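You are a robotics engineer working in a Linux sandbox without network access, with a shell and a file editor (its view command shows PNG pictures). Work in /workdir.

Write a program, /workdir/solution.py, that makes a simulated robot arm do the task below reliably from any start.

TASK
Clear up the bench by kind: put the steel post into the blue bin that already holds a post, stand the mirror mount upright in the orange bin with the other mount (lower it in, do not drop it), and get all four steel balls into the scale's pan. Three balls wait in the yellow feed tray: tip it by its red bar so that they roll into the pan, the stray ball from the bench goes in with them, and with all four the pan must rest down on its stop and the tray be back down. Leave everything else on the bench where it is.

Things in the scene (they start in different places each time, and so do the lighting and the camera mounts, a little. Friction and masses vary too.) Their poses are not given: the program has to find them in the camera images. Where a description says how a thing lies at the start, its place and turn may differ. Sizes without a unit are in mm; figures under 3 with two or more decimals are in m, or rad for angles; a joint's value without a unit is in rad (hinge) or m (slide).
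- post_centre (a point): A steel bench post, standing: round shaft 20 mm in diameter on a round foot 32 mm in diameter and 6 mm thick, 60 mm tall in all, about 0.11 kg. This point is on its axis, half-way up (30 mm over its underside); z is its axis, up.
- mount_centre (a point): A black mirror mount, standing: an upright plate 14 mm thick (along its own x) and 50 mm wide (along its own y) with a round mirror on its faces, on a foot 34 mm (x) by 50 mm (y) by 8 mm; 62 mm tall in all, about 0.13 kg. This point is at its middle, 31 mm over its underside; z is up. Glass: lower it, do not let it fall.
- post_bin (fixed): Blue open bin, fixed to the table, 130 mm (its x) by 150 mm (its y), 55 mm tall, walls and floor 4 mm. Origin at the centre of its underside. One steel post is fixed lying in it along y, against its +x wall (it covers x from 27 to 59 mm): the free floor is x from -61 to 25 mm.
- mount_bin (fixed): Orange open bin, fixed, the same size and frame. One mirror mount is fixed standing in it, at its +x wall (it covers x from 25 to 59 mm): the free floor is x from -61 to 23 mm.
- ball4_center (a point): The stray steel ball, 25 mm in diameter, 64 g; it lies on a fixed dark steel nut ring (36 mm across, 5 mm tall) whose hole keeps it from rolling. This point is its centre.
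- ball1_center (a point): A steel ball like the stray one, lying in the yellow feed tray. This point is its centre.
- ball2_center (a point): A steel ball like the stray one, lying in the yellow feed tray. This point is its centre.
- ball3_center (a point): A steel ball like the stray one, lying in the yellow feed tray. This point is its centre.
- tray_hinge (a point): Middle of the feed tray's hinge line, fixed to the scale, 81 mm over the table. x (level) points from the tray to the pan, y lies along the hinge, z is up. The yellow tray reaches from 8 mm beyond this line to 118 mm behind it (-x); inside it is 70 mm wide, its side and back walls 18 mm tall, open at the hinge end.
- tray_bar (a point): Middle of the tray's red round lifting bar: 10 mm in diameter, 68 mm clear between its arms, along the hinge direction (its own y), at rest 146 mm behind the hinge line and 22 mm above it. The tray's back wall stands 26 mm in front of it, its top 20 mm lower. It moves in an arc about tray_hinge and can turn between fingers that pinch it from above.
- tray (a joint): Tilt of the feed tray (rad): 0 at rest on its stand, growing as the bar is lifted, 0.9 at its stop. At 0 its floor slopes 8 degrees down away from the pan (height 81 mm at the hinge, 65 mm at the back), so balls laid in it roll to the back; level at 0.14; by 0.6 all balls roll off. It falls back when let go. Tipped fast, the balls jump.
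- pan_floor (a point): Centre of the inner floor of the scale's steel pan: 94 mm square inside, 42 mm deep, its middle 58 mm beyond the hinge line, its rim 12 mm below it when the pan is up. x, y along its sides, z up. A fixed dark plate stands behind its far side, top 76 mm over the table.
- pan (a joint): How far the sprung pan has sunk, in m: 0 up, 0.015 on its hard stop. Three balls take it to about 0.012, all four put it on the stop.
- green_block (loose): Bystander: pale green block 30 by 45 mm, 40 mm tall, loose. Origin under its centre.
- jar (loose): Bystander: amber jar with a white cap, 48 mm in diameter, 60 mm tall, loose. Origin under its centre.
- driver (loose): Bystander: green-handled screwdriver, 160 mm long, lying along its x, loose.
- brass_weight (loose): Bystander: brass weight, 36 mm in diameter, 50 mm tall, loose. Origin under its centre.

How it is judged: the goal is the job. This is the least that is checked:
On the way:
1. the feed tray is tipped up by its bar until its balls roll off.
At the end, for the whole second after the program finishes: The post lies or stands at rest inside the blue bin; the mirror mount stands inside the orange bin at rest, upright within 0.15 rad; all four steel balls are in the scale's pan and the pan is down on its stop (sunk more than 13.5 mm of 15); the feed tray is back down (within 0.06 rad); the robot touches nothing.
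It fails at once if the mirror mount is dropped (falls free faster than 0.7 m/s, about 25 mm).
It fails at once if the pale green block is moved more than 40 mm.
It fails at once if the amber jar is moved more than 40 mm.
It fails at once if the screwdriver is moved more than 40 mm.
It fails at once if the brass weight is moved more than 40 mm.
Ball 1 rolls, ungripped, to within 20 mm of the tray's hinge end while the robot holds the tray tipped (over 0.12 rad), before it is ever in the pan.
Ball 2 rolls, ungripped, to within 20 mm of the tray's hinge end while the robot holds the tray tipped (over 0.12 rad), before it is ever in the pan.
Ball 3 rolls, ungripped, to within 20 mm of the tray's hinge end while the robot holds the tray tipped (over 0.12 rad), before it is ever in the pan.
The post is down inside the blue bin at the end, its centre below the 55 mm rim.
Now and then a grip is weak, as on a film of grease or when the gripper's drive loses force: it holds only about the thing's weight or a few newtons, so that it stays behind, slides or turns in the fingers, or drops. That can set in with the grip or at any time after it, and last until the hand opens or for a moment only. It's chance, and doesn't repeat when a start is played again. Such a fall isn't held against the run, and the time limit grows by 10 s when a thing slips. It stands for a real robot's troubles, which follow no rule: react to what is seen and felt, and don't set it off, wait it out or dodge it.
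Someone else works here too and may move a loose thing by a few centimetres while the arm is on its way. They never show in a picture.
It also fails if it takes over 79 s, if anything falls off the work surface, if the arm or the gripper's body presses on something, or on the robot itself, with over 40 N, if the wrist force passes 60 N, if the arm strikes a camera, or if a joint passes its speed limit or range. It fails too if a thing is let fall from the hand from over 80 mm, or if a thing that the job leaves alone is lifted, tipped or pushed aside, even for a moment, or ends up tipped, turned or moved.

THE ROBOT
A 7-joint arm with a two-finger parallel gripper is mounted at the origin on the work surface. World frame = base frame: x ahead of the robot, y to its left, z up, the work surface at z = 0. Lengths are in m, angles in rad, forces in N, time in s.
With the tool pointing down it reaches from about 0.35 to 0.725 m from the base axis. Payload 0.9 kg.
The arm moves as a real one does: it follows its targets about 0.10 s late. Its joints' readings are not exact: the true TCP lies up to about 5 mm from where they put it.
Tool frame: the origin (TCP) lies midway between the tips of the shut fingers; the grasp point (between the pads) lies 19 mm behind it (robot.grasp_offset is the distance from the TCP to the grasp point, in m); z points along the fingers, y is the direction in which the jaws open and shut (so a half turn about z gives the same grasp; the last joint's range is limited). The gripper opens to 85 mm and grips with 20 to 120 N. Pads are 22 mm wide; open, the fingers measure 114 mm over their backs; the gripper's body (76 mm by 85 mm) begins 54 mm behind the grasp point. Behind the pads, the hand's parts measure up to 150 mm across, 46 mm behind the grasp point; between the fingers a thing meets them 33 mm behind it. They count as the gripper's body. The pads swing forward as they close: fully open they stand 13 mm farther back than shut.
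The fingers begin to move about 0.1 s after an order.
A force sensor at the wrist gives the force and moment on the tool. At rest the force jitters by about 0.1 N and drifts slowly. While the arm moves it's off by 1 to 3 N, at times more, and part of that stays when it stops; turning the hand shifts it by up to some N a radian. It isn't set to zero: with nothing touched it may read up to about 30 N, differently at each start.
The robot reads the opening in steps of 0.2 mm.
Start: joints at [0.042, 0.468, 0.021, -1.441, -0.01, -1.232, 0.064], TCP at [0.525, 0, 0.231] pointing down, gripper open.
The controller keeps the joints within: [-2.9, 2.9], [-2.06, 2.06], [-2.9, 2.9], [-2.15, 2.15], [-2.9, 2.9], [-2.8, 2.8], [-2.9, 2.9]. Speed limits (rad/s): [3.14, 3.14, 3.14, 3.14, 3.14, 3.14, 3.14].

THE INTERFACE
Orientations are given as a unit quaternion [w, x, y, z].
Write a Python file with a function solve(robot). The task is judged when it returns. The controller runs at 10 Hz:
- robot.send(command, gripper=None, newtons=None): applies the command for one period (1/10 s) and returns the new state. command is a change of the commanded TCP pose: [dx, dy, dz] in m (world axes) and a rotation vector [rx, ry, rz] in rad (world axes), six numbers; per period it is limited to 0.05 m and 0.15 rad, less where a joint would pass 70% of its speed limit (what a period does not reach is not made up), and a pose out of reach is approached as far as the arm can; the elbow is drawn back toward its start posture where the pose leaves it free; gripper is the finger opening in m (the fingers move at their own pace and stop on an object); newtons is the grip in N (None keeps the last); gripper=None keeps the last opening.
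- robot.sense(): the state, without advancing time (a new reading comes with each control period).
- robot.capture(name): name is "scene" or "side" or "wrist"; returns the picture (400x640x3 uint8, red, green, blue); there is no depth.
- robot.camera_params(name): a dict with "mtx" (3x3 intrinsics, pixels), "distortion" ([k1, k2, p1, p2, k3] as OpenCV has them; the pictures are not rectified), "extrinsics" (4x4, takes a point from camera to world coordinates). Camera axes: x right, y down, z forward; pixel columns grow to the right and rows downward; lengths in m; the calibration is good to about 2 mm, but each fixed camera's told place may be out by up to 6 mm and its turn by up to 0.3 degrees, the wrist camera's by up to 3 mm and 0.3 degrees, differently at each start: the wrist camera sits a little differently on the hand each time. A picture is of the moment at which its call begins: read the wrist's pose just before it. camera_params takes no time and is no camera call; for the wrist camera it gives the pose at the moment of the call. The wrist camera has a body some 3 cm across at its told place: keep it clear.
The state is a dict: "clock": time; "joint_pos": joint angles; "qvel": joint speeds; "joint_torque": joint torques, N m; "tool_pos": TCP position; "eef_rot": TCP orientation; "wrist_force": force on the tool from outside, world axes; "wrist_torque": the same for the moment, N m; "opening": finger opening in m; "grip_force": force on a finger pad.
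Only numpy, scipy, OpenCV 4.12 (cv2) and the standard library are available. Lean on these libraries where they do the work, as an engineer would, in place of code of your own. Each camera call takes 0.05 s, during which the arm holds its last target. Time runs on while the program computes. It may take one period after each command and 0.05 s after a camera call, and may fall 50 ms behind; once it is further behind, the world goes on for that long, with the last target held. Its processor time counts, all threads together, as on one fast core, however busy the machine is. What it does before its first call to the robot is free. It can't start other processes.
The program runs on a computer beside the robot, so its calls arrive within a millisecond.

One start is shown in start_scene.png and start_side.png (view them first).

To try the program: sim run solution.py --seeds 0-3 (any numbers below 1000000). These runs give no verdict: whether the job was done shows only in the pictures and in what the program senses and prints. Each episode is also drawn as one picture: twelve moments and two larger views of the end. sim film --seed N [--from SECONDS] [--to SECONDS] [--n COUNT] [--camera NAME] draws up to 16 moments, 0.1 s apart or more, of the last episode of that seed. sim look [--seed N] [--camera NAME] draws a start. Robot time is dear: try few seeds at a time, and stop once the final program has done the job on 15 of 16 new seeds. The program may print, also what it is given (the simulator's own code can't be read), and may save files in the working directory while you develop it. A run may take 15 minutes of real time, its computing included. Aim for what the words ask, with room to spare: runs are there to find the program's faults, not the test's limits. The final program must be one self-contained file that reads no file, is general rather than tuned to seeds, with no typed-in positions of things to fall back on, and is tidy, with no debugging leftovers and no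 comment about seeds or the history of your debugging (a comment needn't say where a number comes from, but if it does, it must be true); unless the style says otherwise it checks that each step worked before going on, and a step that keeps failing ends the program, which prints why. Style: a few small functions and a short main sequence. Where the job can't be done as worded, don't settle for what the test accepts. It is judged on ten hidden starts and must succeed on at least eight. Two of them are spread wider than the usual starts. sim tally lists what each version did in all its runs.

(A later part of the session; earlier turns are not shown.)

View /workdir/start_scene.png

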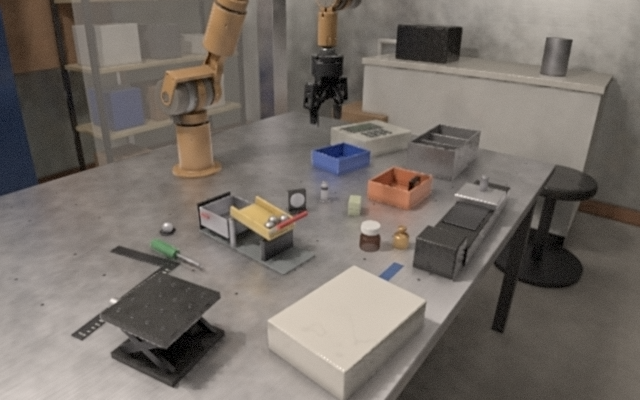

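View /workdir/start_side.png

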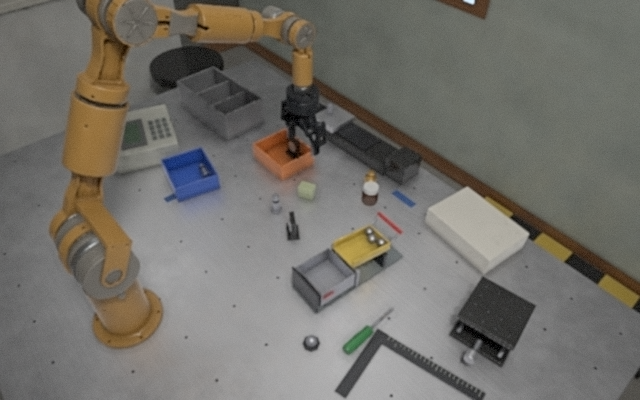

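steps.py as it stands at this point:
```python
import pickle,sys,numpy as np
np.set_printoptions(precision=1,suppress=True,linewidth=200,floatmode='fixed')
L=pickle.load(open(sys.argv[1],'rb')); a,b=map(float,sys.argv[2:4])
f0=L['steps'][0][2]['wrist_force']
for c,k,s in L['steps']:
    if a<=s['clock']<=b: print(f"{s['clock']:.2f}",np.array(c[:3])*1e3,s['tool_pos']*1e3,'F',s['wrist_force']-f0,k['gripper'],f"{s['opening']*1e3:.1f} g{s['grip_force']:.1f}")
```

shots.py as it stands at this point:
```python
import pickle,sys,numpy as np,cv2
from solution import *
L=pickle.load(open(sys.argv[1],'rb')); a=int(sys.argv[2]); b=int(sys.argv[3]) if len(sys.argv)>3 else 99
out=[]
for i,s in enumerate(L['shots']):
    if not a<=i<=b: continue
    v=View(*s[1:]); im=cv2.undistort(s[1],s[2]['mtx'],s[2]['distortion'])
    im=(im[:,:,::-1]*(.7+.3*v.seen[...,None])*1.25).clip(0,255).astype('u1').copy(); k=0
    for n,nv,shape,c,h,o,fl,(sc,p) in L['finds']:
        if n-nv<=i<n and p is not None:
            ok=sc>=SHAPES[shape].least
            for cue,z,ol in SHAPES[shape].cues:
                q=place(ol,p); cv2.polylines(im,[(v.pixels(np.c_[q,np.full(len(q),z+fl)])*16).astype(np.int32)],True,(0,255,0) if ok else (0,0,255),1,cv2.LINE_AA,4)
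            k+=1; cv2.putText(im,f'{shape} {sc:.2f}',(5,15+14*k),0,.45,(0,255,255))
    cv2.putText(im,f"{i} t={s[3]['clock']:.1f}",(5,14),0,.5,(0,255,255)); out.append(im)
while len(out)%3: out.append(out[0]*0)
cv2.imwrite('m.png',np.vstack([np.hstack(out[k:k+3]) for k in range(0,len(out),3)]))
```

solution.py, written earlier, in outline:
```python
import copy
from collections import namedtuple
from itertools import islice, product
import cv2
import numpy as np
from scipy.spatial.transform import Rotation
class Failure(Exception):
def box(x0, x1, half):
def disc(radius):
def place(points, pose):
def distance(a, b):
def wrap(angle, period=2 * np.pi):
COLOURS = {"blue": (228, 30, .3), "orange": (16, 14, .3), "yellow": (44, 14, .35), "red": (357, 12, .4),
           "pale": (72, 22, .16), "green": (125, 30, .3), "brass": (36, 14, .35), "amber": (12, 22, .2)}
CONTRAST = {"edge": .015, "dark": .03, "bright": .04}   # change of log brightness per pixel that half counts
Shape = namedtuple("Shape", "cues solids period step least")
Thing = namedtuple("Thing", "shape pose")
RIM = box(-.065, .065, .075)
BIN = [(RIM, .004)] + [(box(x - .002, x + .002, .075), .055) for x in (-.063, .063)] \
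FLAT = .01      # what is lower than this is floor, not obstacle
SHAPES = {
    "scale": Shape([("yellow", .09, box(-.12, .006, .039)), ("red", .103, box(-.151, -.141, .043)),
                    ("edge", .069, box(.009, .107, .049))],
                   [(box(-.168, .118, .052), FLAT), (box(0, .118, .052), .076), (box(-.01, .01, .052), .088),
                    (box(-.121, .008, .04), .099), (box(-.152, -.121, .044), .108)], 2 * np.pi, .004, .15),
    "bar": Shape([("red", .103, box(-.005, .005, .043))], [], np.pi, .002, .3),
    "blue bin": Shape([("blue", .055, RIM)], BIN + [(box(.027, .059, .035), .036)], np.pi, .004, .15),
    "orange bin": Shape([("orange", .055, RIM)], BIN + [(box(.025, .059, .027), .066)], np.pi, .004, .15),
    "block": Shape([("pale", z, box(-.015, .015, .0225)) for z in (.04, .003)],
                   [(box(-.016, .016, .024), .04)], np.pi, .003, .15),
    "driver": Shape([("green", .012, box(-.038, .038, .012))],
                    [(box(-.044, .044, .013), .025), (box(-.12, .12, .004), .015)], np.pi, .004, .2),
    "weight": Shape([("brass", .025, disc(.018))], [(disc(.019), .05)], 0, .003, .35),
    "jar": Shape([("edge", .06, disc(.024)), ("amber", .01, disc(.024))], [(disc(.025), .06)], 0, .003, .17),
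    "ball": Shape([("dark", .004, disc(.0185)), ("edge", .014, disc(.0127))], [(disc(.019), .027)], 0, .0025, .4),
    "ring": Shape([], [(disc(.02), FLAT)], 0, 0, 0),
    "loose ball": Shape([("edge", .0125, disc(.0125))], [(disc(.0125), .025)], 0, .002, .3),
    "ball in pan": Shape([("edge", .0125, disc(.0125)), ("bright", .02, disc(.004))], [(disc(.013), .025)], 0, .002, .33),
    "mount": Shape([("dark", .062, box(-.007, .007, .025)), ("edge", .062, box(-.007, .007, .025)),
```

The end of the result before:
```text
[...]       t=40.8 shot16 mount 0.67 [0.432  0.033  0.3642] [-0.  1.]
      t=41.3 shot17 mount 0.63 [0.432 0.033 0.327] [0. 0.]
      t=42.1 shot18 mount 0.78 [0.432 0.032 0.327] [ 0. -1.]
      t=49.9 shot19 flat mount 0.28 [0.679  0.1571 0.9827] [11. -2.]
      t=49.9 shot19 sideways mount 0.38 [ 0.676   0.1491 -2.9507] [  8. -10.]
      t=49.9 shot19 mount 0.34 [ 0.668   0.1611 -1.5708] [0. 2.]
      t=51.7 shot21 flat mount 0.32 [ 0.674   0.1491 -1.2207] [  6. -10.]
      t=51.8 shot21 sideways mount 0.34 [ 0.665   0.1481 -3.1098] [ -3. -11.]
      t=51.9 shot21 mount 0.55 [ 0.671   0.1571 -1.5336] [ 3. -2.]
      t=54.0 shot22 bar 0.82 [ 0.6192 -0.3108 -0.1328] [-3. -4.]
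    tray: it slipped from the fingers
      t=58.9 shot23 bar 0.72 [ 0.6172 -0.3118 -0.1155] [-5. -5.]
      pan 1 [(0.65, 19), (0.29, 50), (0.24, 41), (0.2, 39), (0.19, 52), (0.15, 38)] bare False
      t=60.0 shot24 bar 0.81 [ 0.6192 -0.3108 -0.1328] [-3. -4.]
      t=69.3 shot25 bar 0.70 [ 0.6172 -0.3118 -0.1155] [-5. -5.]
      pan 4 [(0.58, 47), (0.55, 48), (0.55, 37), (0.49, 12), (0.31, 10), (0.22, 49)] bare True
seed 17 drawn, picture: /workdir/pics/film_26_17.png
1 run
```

```bash
cd /workdir; python3 steps.py data/run_h_662830172.pkl 32.2 33.4; echo; python3 steps.py data/run_h_662830172.pkl 36.8 39.5; python3 shots.py data/run_g_663286727.pkl 5 15; cp m.png m2.png; python3 shots.py data/run_h_662830172.pkl 8 21; cp m.png m3.png;  python3 shots.py data/run_g_663264497.pkl 13 15; sim film --seed 16 --from 8 --to 28 --n 16 --camera side
```

View /workdir/m2.png

View /workdir/m3.png

View /workdir/m.png

```text
32.24 [ 0.0  0.0 -5.7] [432.9  31.7  32.0] F [1.0 0.1 0.3] 0.04 40.0 g0.0
32.34 [ 0.0  0.0 -1.9] [432.9  31.0  26.9] F [ 0.5  0.4 -0.3] 0.04 40.0 g0.0
32.44 [0.0 0.0 0.0] [433.2  30.3  25.4] F [0.6 0.3 0.4] 0.0 40.0 g0.0
32.54 [0.0 0.0 0.0] [433.2  29.9  25.5] F [ 0.5 -0.1  0.4] 0.0 26.7 g0.0
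32.64 [0.0 0.0 0.0] [433.1  30.1  25.6] F [ 0.4 -0.4  2.3] 0.0 13.6 g27.2
32.74 [0.0 0.0 0.0] [432.8  30.3  25.6] F [ 0.3 -0.3 -0.5] 0.0 13.6 g26.8
32.84 [-0.0 -0.0  2.4] [432.7  30.6  25.6] F [ 0.5 -0.0 -0.7] 0.0 13.6 g26.8
32.94 [0.0 0.0 7.2] [430.9  30.6  26.8] F [-0.1 -0.1 -1.4] 0.0 13.8 g11.8
33.04 [ 0.0  0.0 12.0] [430.8  30.6  34.6] F [-0.6 -0.5 -1.2] 0.0 13.8 g8.9
33.14 [ 0.0  0.0 14.4] [431.8  30.8  47.8] F [ 0.5  0.5 -1.2] 0.0 13.8 g6.6
33.24 [ 0.0  0.0 14.4] [432.3  31.2  62.3] F [ 0.7  0.1 -0.4] 0.0 11.0 g0.0
33.34 [-0.0 -0.0 -2.4] [433.8  31.6  74.0] F [ 0.2 -0.5  1.8] 0.0 0.2 g0.0

36.89 [0.0 0.0 0.0] [432.1  32.1  25.6] F [0.0 0.4 0.2] 0.0 40.0 g0.0
36.99 [0.0 0.0 0.0] [432.3  32.2  25.5] F [-0.2  0.6  0.2] 0.0 26.7 g0.0
37.09 [0.0 0.0 0.0] [432.4  32.3  25.5] F [2.9 0.4 0.4] 0.0 13.6 g24.6
37.19 [0.0 0.0 0.0] [432.4  32.3  25.5] F [ 0.4 -0.2  3.7] 0.0 13.6 g25.1
37.29 [0.0 0.0 2.3] [432.3  32.4  25.5] F [ 0.2 -0.2  0.8] 0.0 13.8 g19.5
37.39 [0.0 0.0 6.9] [430.3  32.4  26.6] F [ 1.2  0.6 -1.8] 0.0 14.0 g8.4
37.49 [-0.0 -0.0 11.4] [429.4  31.6  33.9] F [ 1.0  0.7 -1.0] 0.0 14.0 g6.5
37.59 [ 0.0  0.0 13.7] [430.2  31.7  46.5] F [ 0.1  0.3 -0.2] 0.0 14.0 g4.3
37.69 [ 0.0  0.0 -2.2] [432.0  31.9  57.8] F [-0.3  0.2  1.4] 0.0 13.6 g8.1
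37.79 [0.0 0.0 0.0] [432.7  32.1  58.8] F [ 0.2 -0.0  0.8] 0.0 13.5 g8.2
37.89 [0.0 0.0 0.0] [432.7  32.1  58.8] F [ 0.1 -0.1  0.2] 0.0 13.5 g8.1
37.99 [ 0.0  0.0 -3.0] [432.5  32.0  58.3] F [-0.4 -0.3  1.8] 0.0 13.5 g8.9
38.09 [ 0.0  0.0 -3.0] [433.1  32.0  55.7] F [-1.2  0.2  2.6] 0.0 13.5 g12.5
38.19 [ 0.0  0.0 -3.0] [433.6  31.8  52.3] F [-1.1 -0.1  1.7] 0.0 14.0 g9.1
38.29 [ 0.0  0.0 -3.0] [433.3  31.5  48.8] F [-0.3 -0.3  1.4] 0.0 14.0 g3.9
38.39 [ 0.0  0.0 -3.0] [433.2  31.4  45.7] F [-0.2  0.0  1.3] 0.0 13.8 g7.4
38.49 [ 0.0  0.0 -3.0] [433.0  31.5  42.6] F [-0.0  0.3  1.0] 0.0 13.8 g8.5
38.59 [ 0.0  0.0 -3.0] [432.9  31.5  39.6] F [0.3 0.5 1.0] 0.0 13.8 g9.4
38.69 [ 0.0  0.0 -2.7] [432.8  31.9  36.6] F [0.4 0.6 1.0] 0.0 13.8 g10.5
38.79 [ 0.0  0.0 -1.8] [432.6  32.4  33.9] F [0.8 0.5 1.0] 0.0 13.8 g9.3
38.89 [ 0.0  0.0 -1.2] [432.6  32.4  32.1] F [0.9 0.5 1.5] 0.0 13.8 g8.3
38.99 [ 0.0  0.0 -1.2] [432.7  32.2  30.9] F [1.0 0.5 1.1] 0.0 14.0 g8.3
39.09 [ 0.0  0.0 -1.2] [432.7  32.1  29.8] F [1.2 0.9 1.0] 0.0 14.0 g8.3
39.19 [ 0.0  0.0 -1.2] [432.7  32.0  28.5] F [1.6 0.8 1.5] 0.0 14.0 g8.3
39.29 [ 0.0  0.0 -1.2] [432.6  32.0  27.3] F [2.0 0.6 1.3] 0.0 14.0 g8.3
39.39 [ 0.0  0.0 -1.2] [432.5  32.0  26.1] F [2.1 0.8 1.1] 0.0 14.0 g8.3
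39.49 [ 0.0  0.0 -1.2] [432.4  31.9  24.8] F [2.0 1.0 1.3] 0.0 14.0 g8.3
picture: /workdir/pics/part_1_16.png
```

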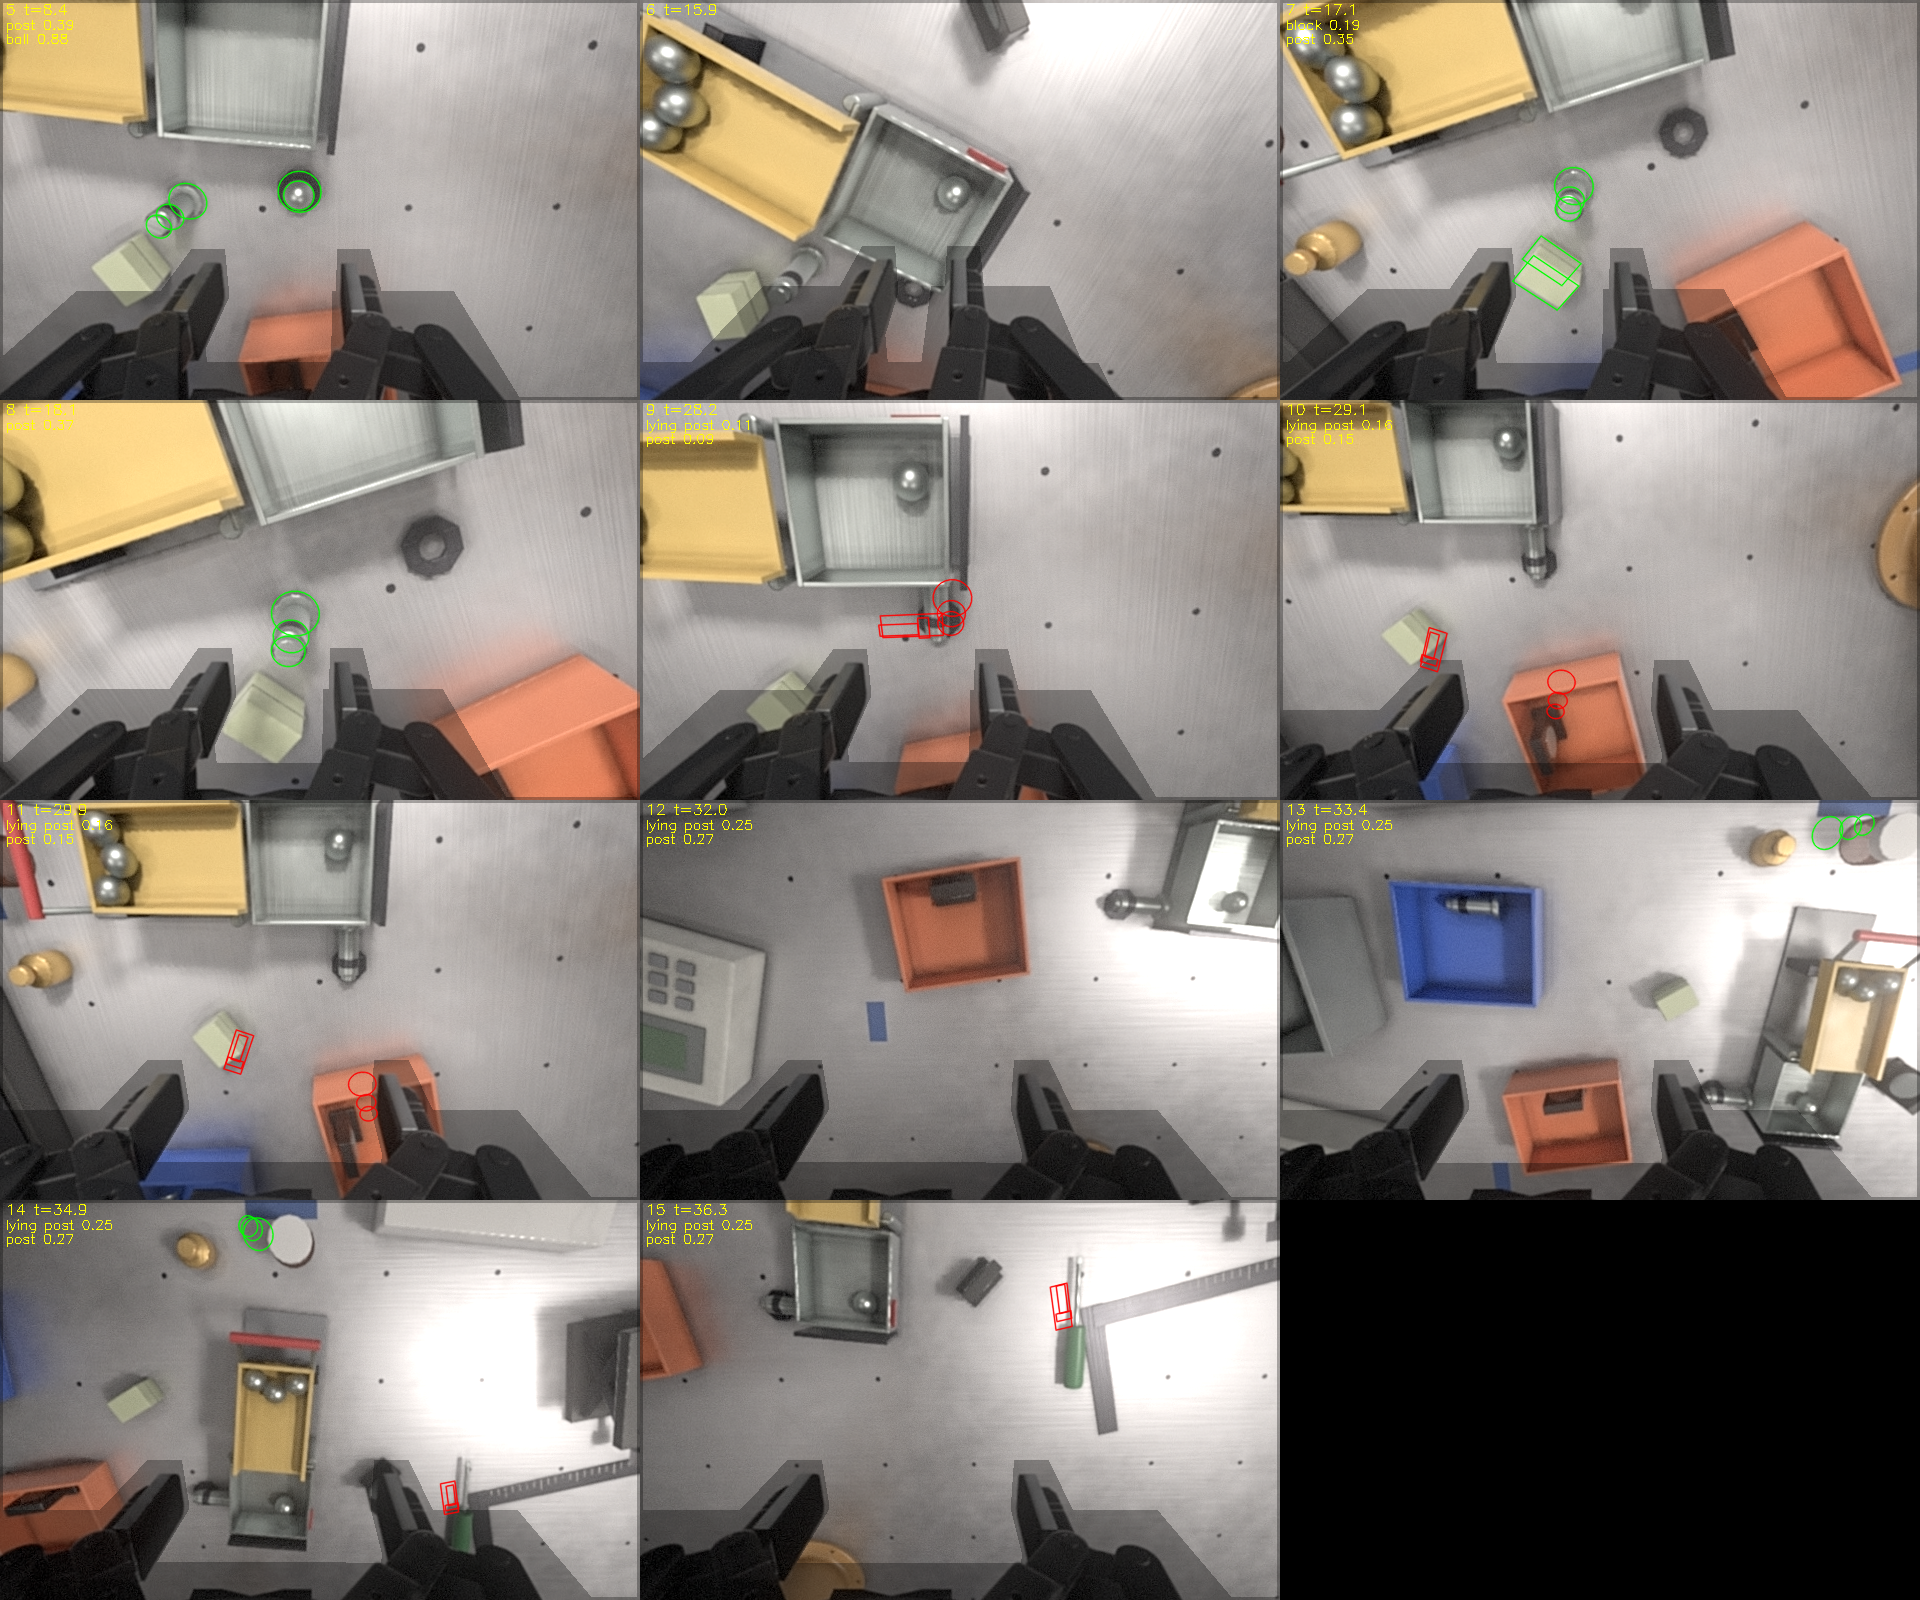

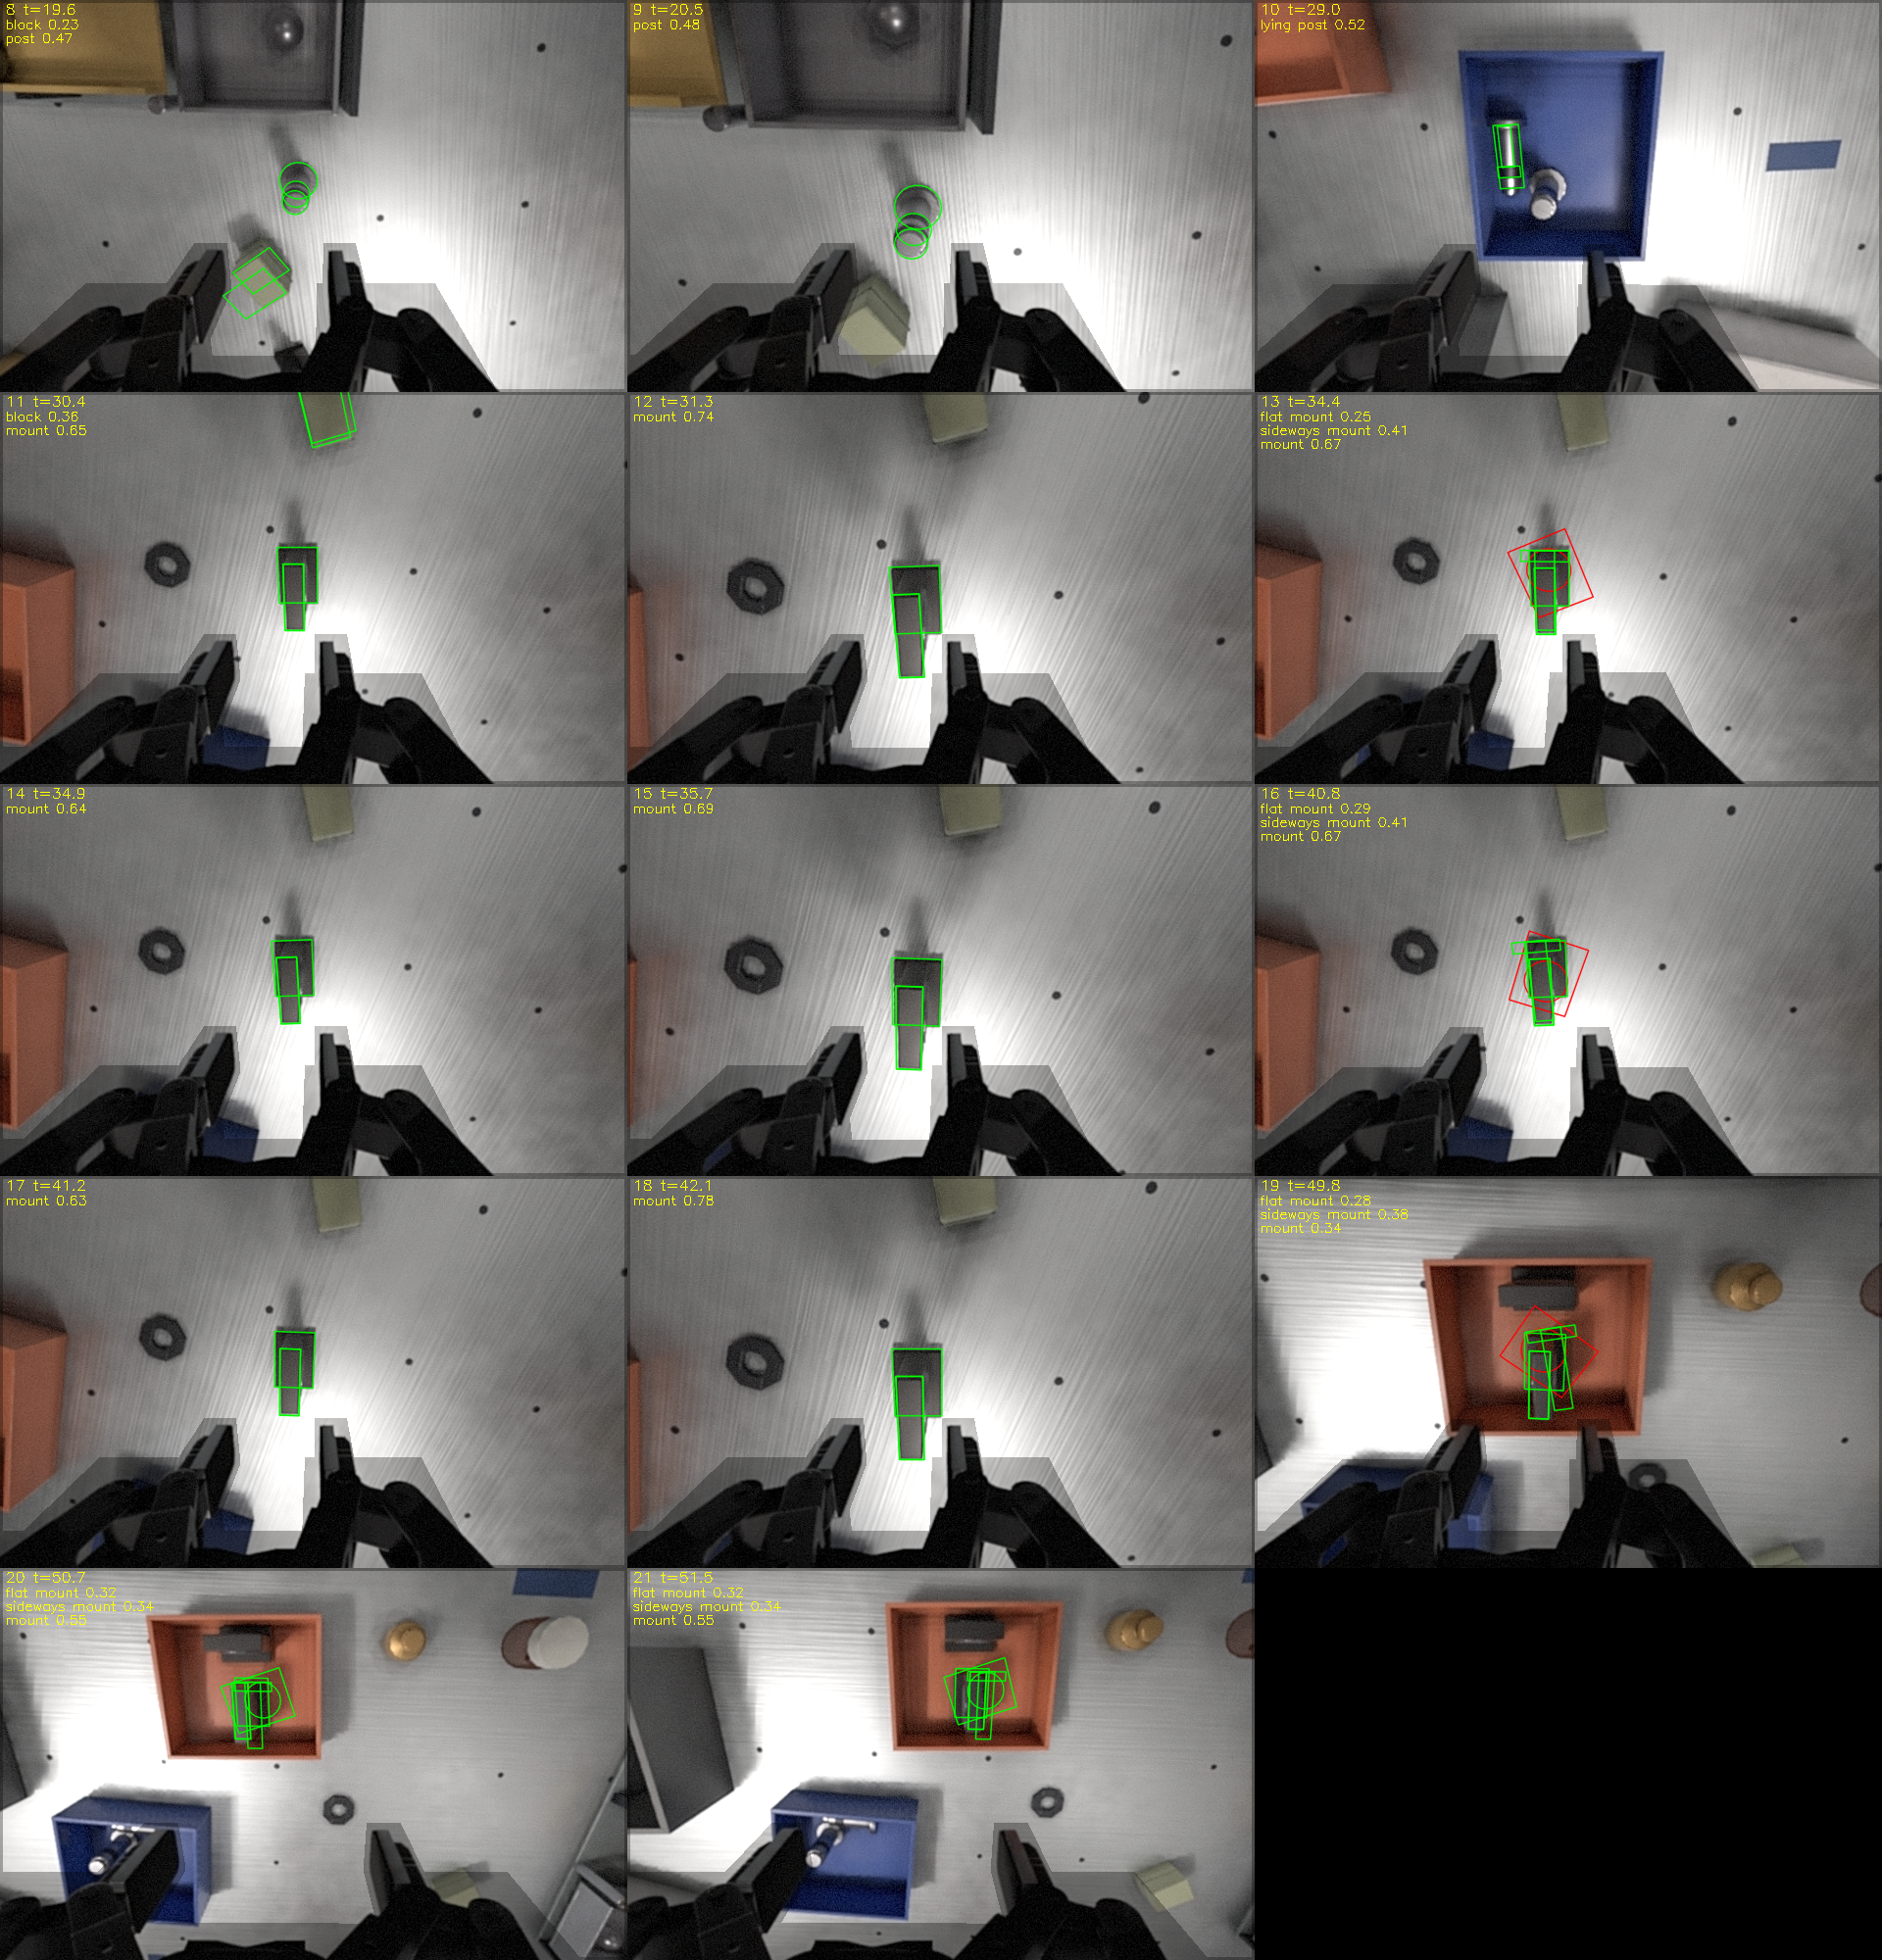

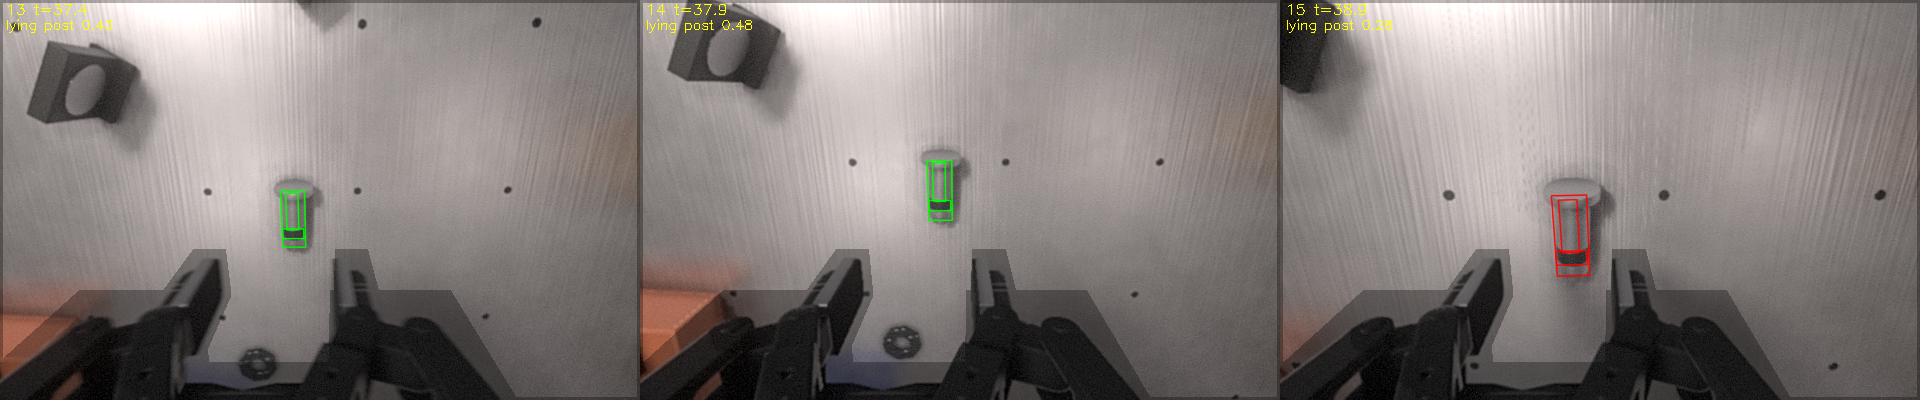

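```bash
cd /workdir; grep shot4 data/out_h.txt; python3 shots.py data/run_h_662830172.pkl 0 4; python3 steps.py data/run_h_662830172.pkl 43.3 48.6 | awk 'NR%2==0'; cat > t9.py <<'E'
from solution import *; import pickle,glob
for f in sorted(glob.glob('data/run_*')):
    L=pickle.load(open(f,'rb')); V=[View(*s[1:]) for s in L['shots'][:5]]; o=f[9:-4]
    for x in L['finds'][1:3]:
        p=x[7][1]; W=[v.without([Thing(*t) for t in x[5]]) for v in V]
        a=[next(match(W,x[2],p,.016,p[2]+t+np.linspace(-.12,.12,17),.001,80)) for t in (0,np.pi/2)]
        o+=f' | {x[2]} {p.round(2)} {a[0][0]:.2f} {a[1][0]:.2f}'
    print(o)
E
python3 t9.py
```

View /workdir/m.png

```text
      t=6.0 shot4 scale 0.45 [ 0.477  -0.292   3.0398] 
      t=6.1 shot4 blue bin 0.45 [0.494  0.294  1.5275] 
      t=6.1 shot4 orange bin 0.61 [0.687  0.16   0.0464] 
      t=6.1 shot4 block 0.29 [ 0.448  -0.096   0.5925] 
      t=6.1 shot4 driver 0.57 [ 0.37   -0.384   0.0478] 
      t=6.2 shot4 weight 0.73 [0.737 0.008 0.   ] 
      t=6.3 shot4 jar 0.38 [ 0.741 -0.116  0.   ] 
      t=6.3 shot4 ball 0.84 [0.546  0.0575 0.    ] 
      t=6.6 shot4 mount 0.67 [0.435  0.033  0.2898] 
      t=6.7 shot4 post 0.47 [ 0.41 -0.17  0.  ] 
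43.44 [0.0 0.0 0.0] [432.3  32.0  25.5] F [0.7 0.4 2.5] 0.0 13.6 g26.4
43.64 [0.0 0.0 2.3] [432.3  32.0  25.5] F [ 0.8 -0.4  3.7] 0.0 13.6 g26.5
43.84 [ 0.0  0.0 11.4] [429.0  32.0  33.8] F [ 0.2  0.2 -1.6] 0.0 13.6 g26.0
44.04 [ 0.0  0.0 13.7] [431.0  32.4  60.6] F [ 0.1  0.1 -1.1] 0.0 13.6 g26.0
44.24 [-0.0 -0.0 13.7] [431.1  32.5  88.1] F [-0.2 -0.5 -0.8] 0.0 13.6 g26.0
44.44 [0.0 0.0 6.9] [431.5  32.5 112.3] F [ 0.4  0.7 -1.2] 0.0 13.6 g26.0
44.64 [4.1 2.1 0.0] [432.8  32.0 121.4] F [-0.3  1.2 -1.9] 0.0 13.6 g26.0
44.84 [20.2 10.7  0.0] [451.7  42.2 123.9] F [ 0.1 -0.6 -1.1] 0.0 13.6 g26.0
45.04 [23.8 12.8  0.0] [495.9  66.1 123.9] F [ 0.1 -0.4 -1.6] 0.0 13.6 g25.9
45.24 [23.5 12.7  0.0] [543.3  91.8 123.8] F [ 1.1  0.6 -2.4] 0.0 13.6 g25.9
45.44 [23.3 12.7  0.0] [590.2 117.4 124.0] F [-0.6  0.2  0.0] 0.0 13.6 g25.9
45.64 [19.3 10.5  0.0] [635.9 142.6 124.1] F [ 1.2  0.3 -1.4] 0.0 13.6 g25.9
45.84 [3.8 2.1 0.0] [665.1 156.0 122.9] F [ 1.4  0.5 -1.8] 0.0 13.6 g25.9
46.04 [ 0.0  0.0 -7.3] [668.7 159.1 119.9] F [ 0.3 -0.1  0.5] 0.0 13.6 g25.9
46.24 [  0.0   0.0 -14.5] [669.5 158.9  99.5] F [0.1 0.1 1.1] 0.0 13.6 g25.9
46.44 [ 0.0  0.0 -7.2] [667.9 158.9  72.0] F [-0.3  0.7 -0.4] 0.0 13.6 g25.9
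46.64 [0.0 0.0 0.0] [668.0 159.0  63.4] F [ 0.2  0.1 -1.0] 0.0 13.6 g25.9
46.84 [ 0.0  0.0 -3.0] [667.4 159.0  62.6] F [ 0.2  0.6 -0.8] 0.0 13.6 g25.9
47.04 [ 0.0  0.0 -3.0] [668.0 159.0  56.9] F [ 0.5  0.3 -1.3] 0.0 13.6 g25.9
47.24 [ 0.0  0.0 -3.0] [668.9 159.1  51.5] F [-0.1  0.6 -1.2] 0.0 13.6 g25.9
47.44 [ 0.0  0.0 -3.0] [669.3 159.3  45.8] F [ 0.0  0.7 -0.3] 0.0 13.6 g25.9
47.64 [ 0.0  0.0 -2.3] [668.6 159.1  39.4] F [ 0.6  0.2 -0.9] 0.0 13.6 g25.9
47.84 [ 0.0  0.0 -1.2] [668.4 159.1  35.5] F [-0.1  0.1 -0.4] 0.0 13.6 g25.9
48.04 [ 0.0  0.0 -1.2] [668.3 159.1  33.1] F [ 0.6  0.4 -0.7] 0.0 13.6 g25.9
48.24 [ 0.0  0.0 -1.2] [668.1 159.0  30.6] F [ 0.7  0.3 -0.7] 0.0 13.6 g25.9
48.44 [ 0.0  0.0 -1.2] [668.1 159.0  28.7] F [-0.3  0.8  7.3] 0.0 13.6 g27.1
a_163016806 | blue bin [0.69 0.18 0.18] 0.56 0.32 | orange bin [ 0.52  0.24 -0.03] 0.45 0.36
b_355436981 | blue bin [0.52 0.25 0.11] 0.36 0.27 | orange bin [0.33 0.3  0.15] 0.46 0.32
b_355601038 | blue bin [ 0.36  0.26 -0.04] 0.54 0.31 | orange bin [ 0.59  0.25 -0.06] 0.43 0.27
c_682629723 | blue bin [ 0.34  0.29 -0.15] 0.49 0.30 | orange bin [ 0.52  0.31 -0.12] 0.43 0.38
c_682629743 | blue bin [ 0.53  0.26 -0.18] 0.49 0.30 | orange bin [ 0.69  0.17 -0.18] 0.62 0.36
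d_978733724 | blue bin [0.52 0.25 0.11] 0.36 0.28 | orange bin [0.33 0.3  0.15] 0.45 0.32
d_979266601 | blue bin [ 0.66  0.19 -0.12] 0.63 0.32 | orange bin [ 0.49  0.24 -0.15] 0.52 0.39
d_979929019 | blue bin [0.52 0.3  0.15] 0.42 0.34 | orange bin [0.31 0.29 0.09] 0.34 0.30
d_979989646 | blue bin [ 0.6   0.24 -0.09] 0.39 0.30 | orange bin [ 0.43  0.28 -0.21] 0.49 0.38
e_325375838 | blue bin [0.52 0.25 0.11] 0.36 0.28 | orange bin [0.33 0.3  0.15] 0.45 0.32
f_326807903 | blue bin [ 0.65  0.28 -0.06] 0.46 0.28 | orange bin [ 0.45  0.27 -0.18] 0.51 0.38
f_327382199 | blue bin [0.52 0.28 0.03] 0.46 0.34 | orange bin [ 0.3   0.32 -0.13] 0.32 0.30
g_663264497 | blue bin [0.54 0.34 1.41] 0.44 0.37 | orange bin [ 0.68  0.21 -0.06] 0.53 0.28
g_663286727 | blue bin [ 0.65  0.29 -0.04] 0.49 0.31 | orange bin [0.41 0.18 0.14] 0.52 0.37
h_662830172 | blue bin [0.49 0.29 1.53] 0.45 0.44 | orange bin [0.69 0.16 0.05] 0.61 0.32
```

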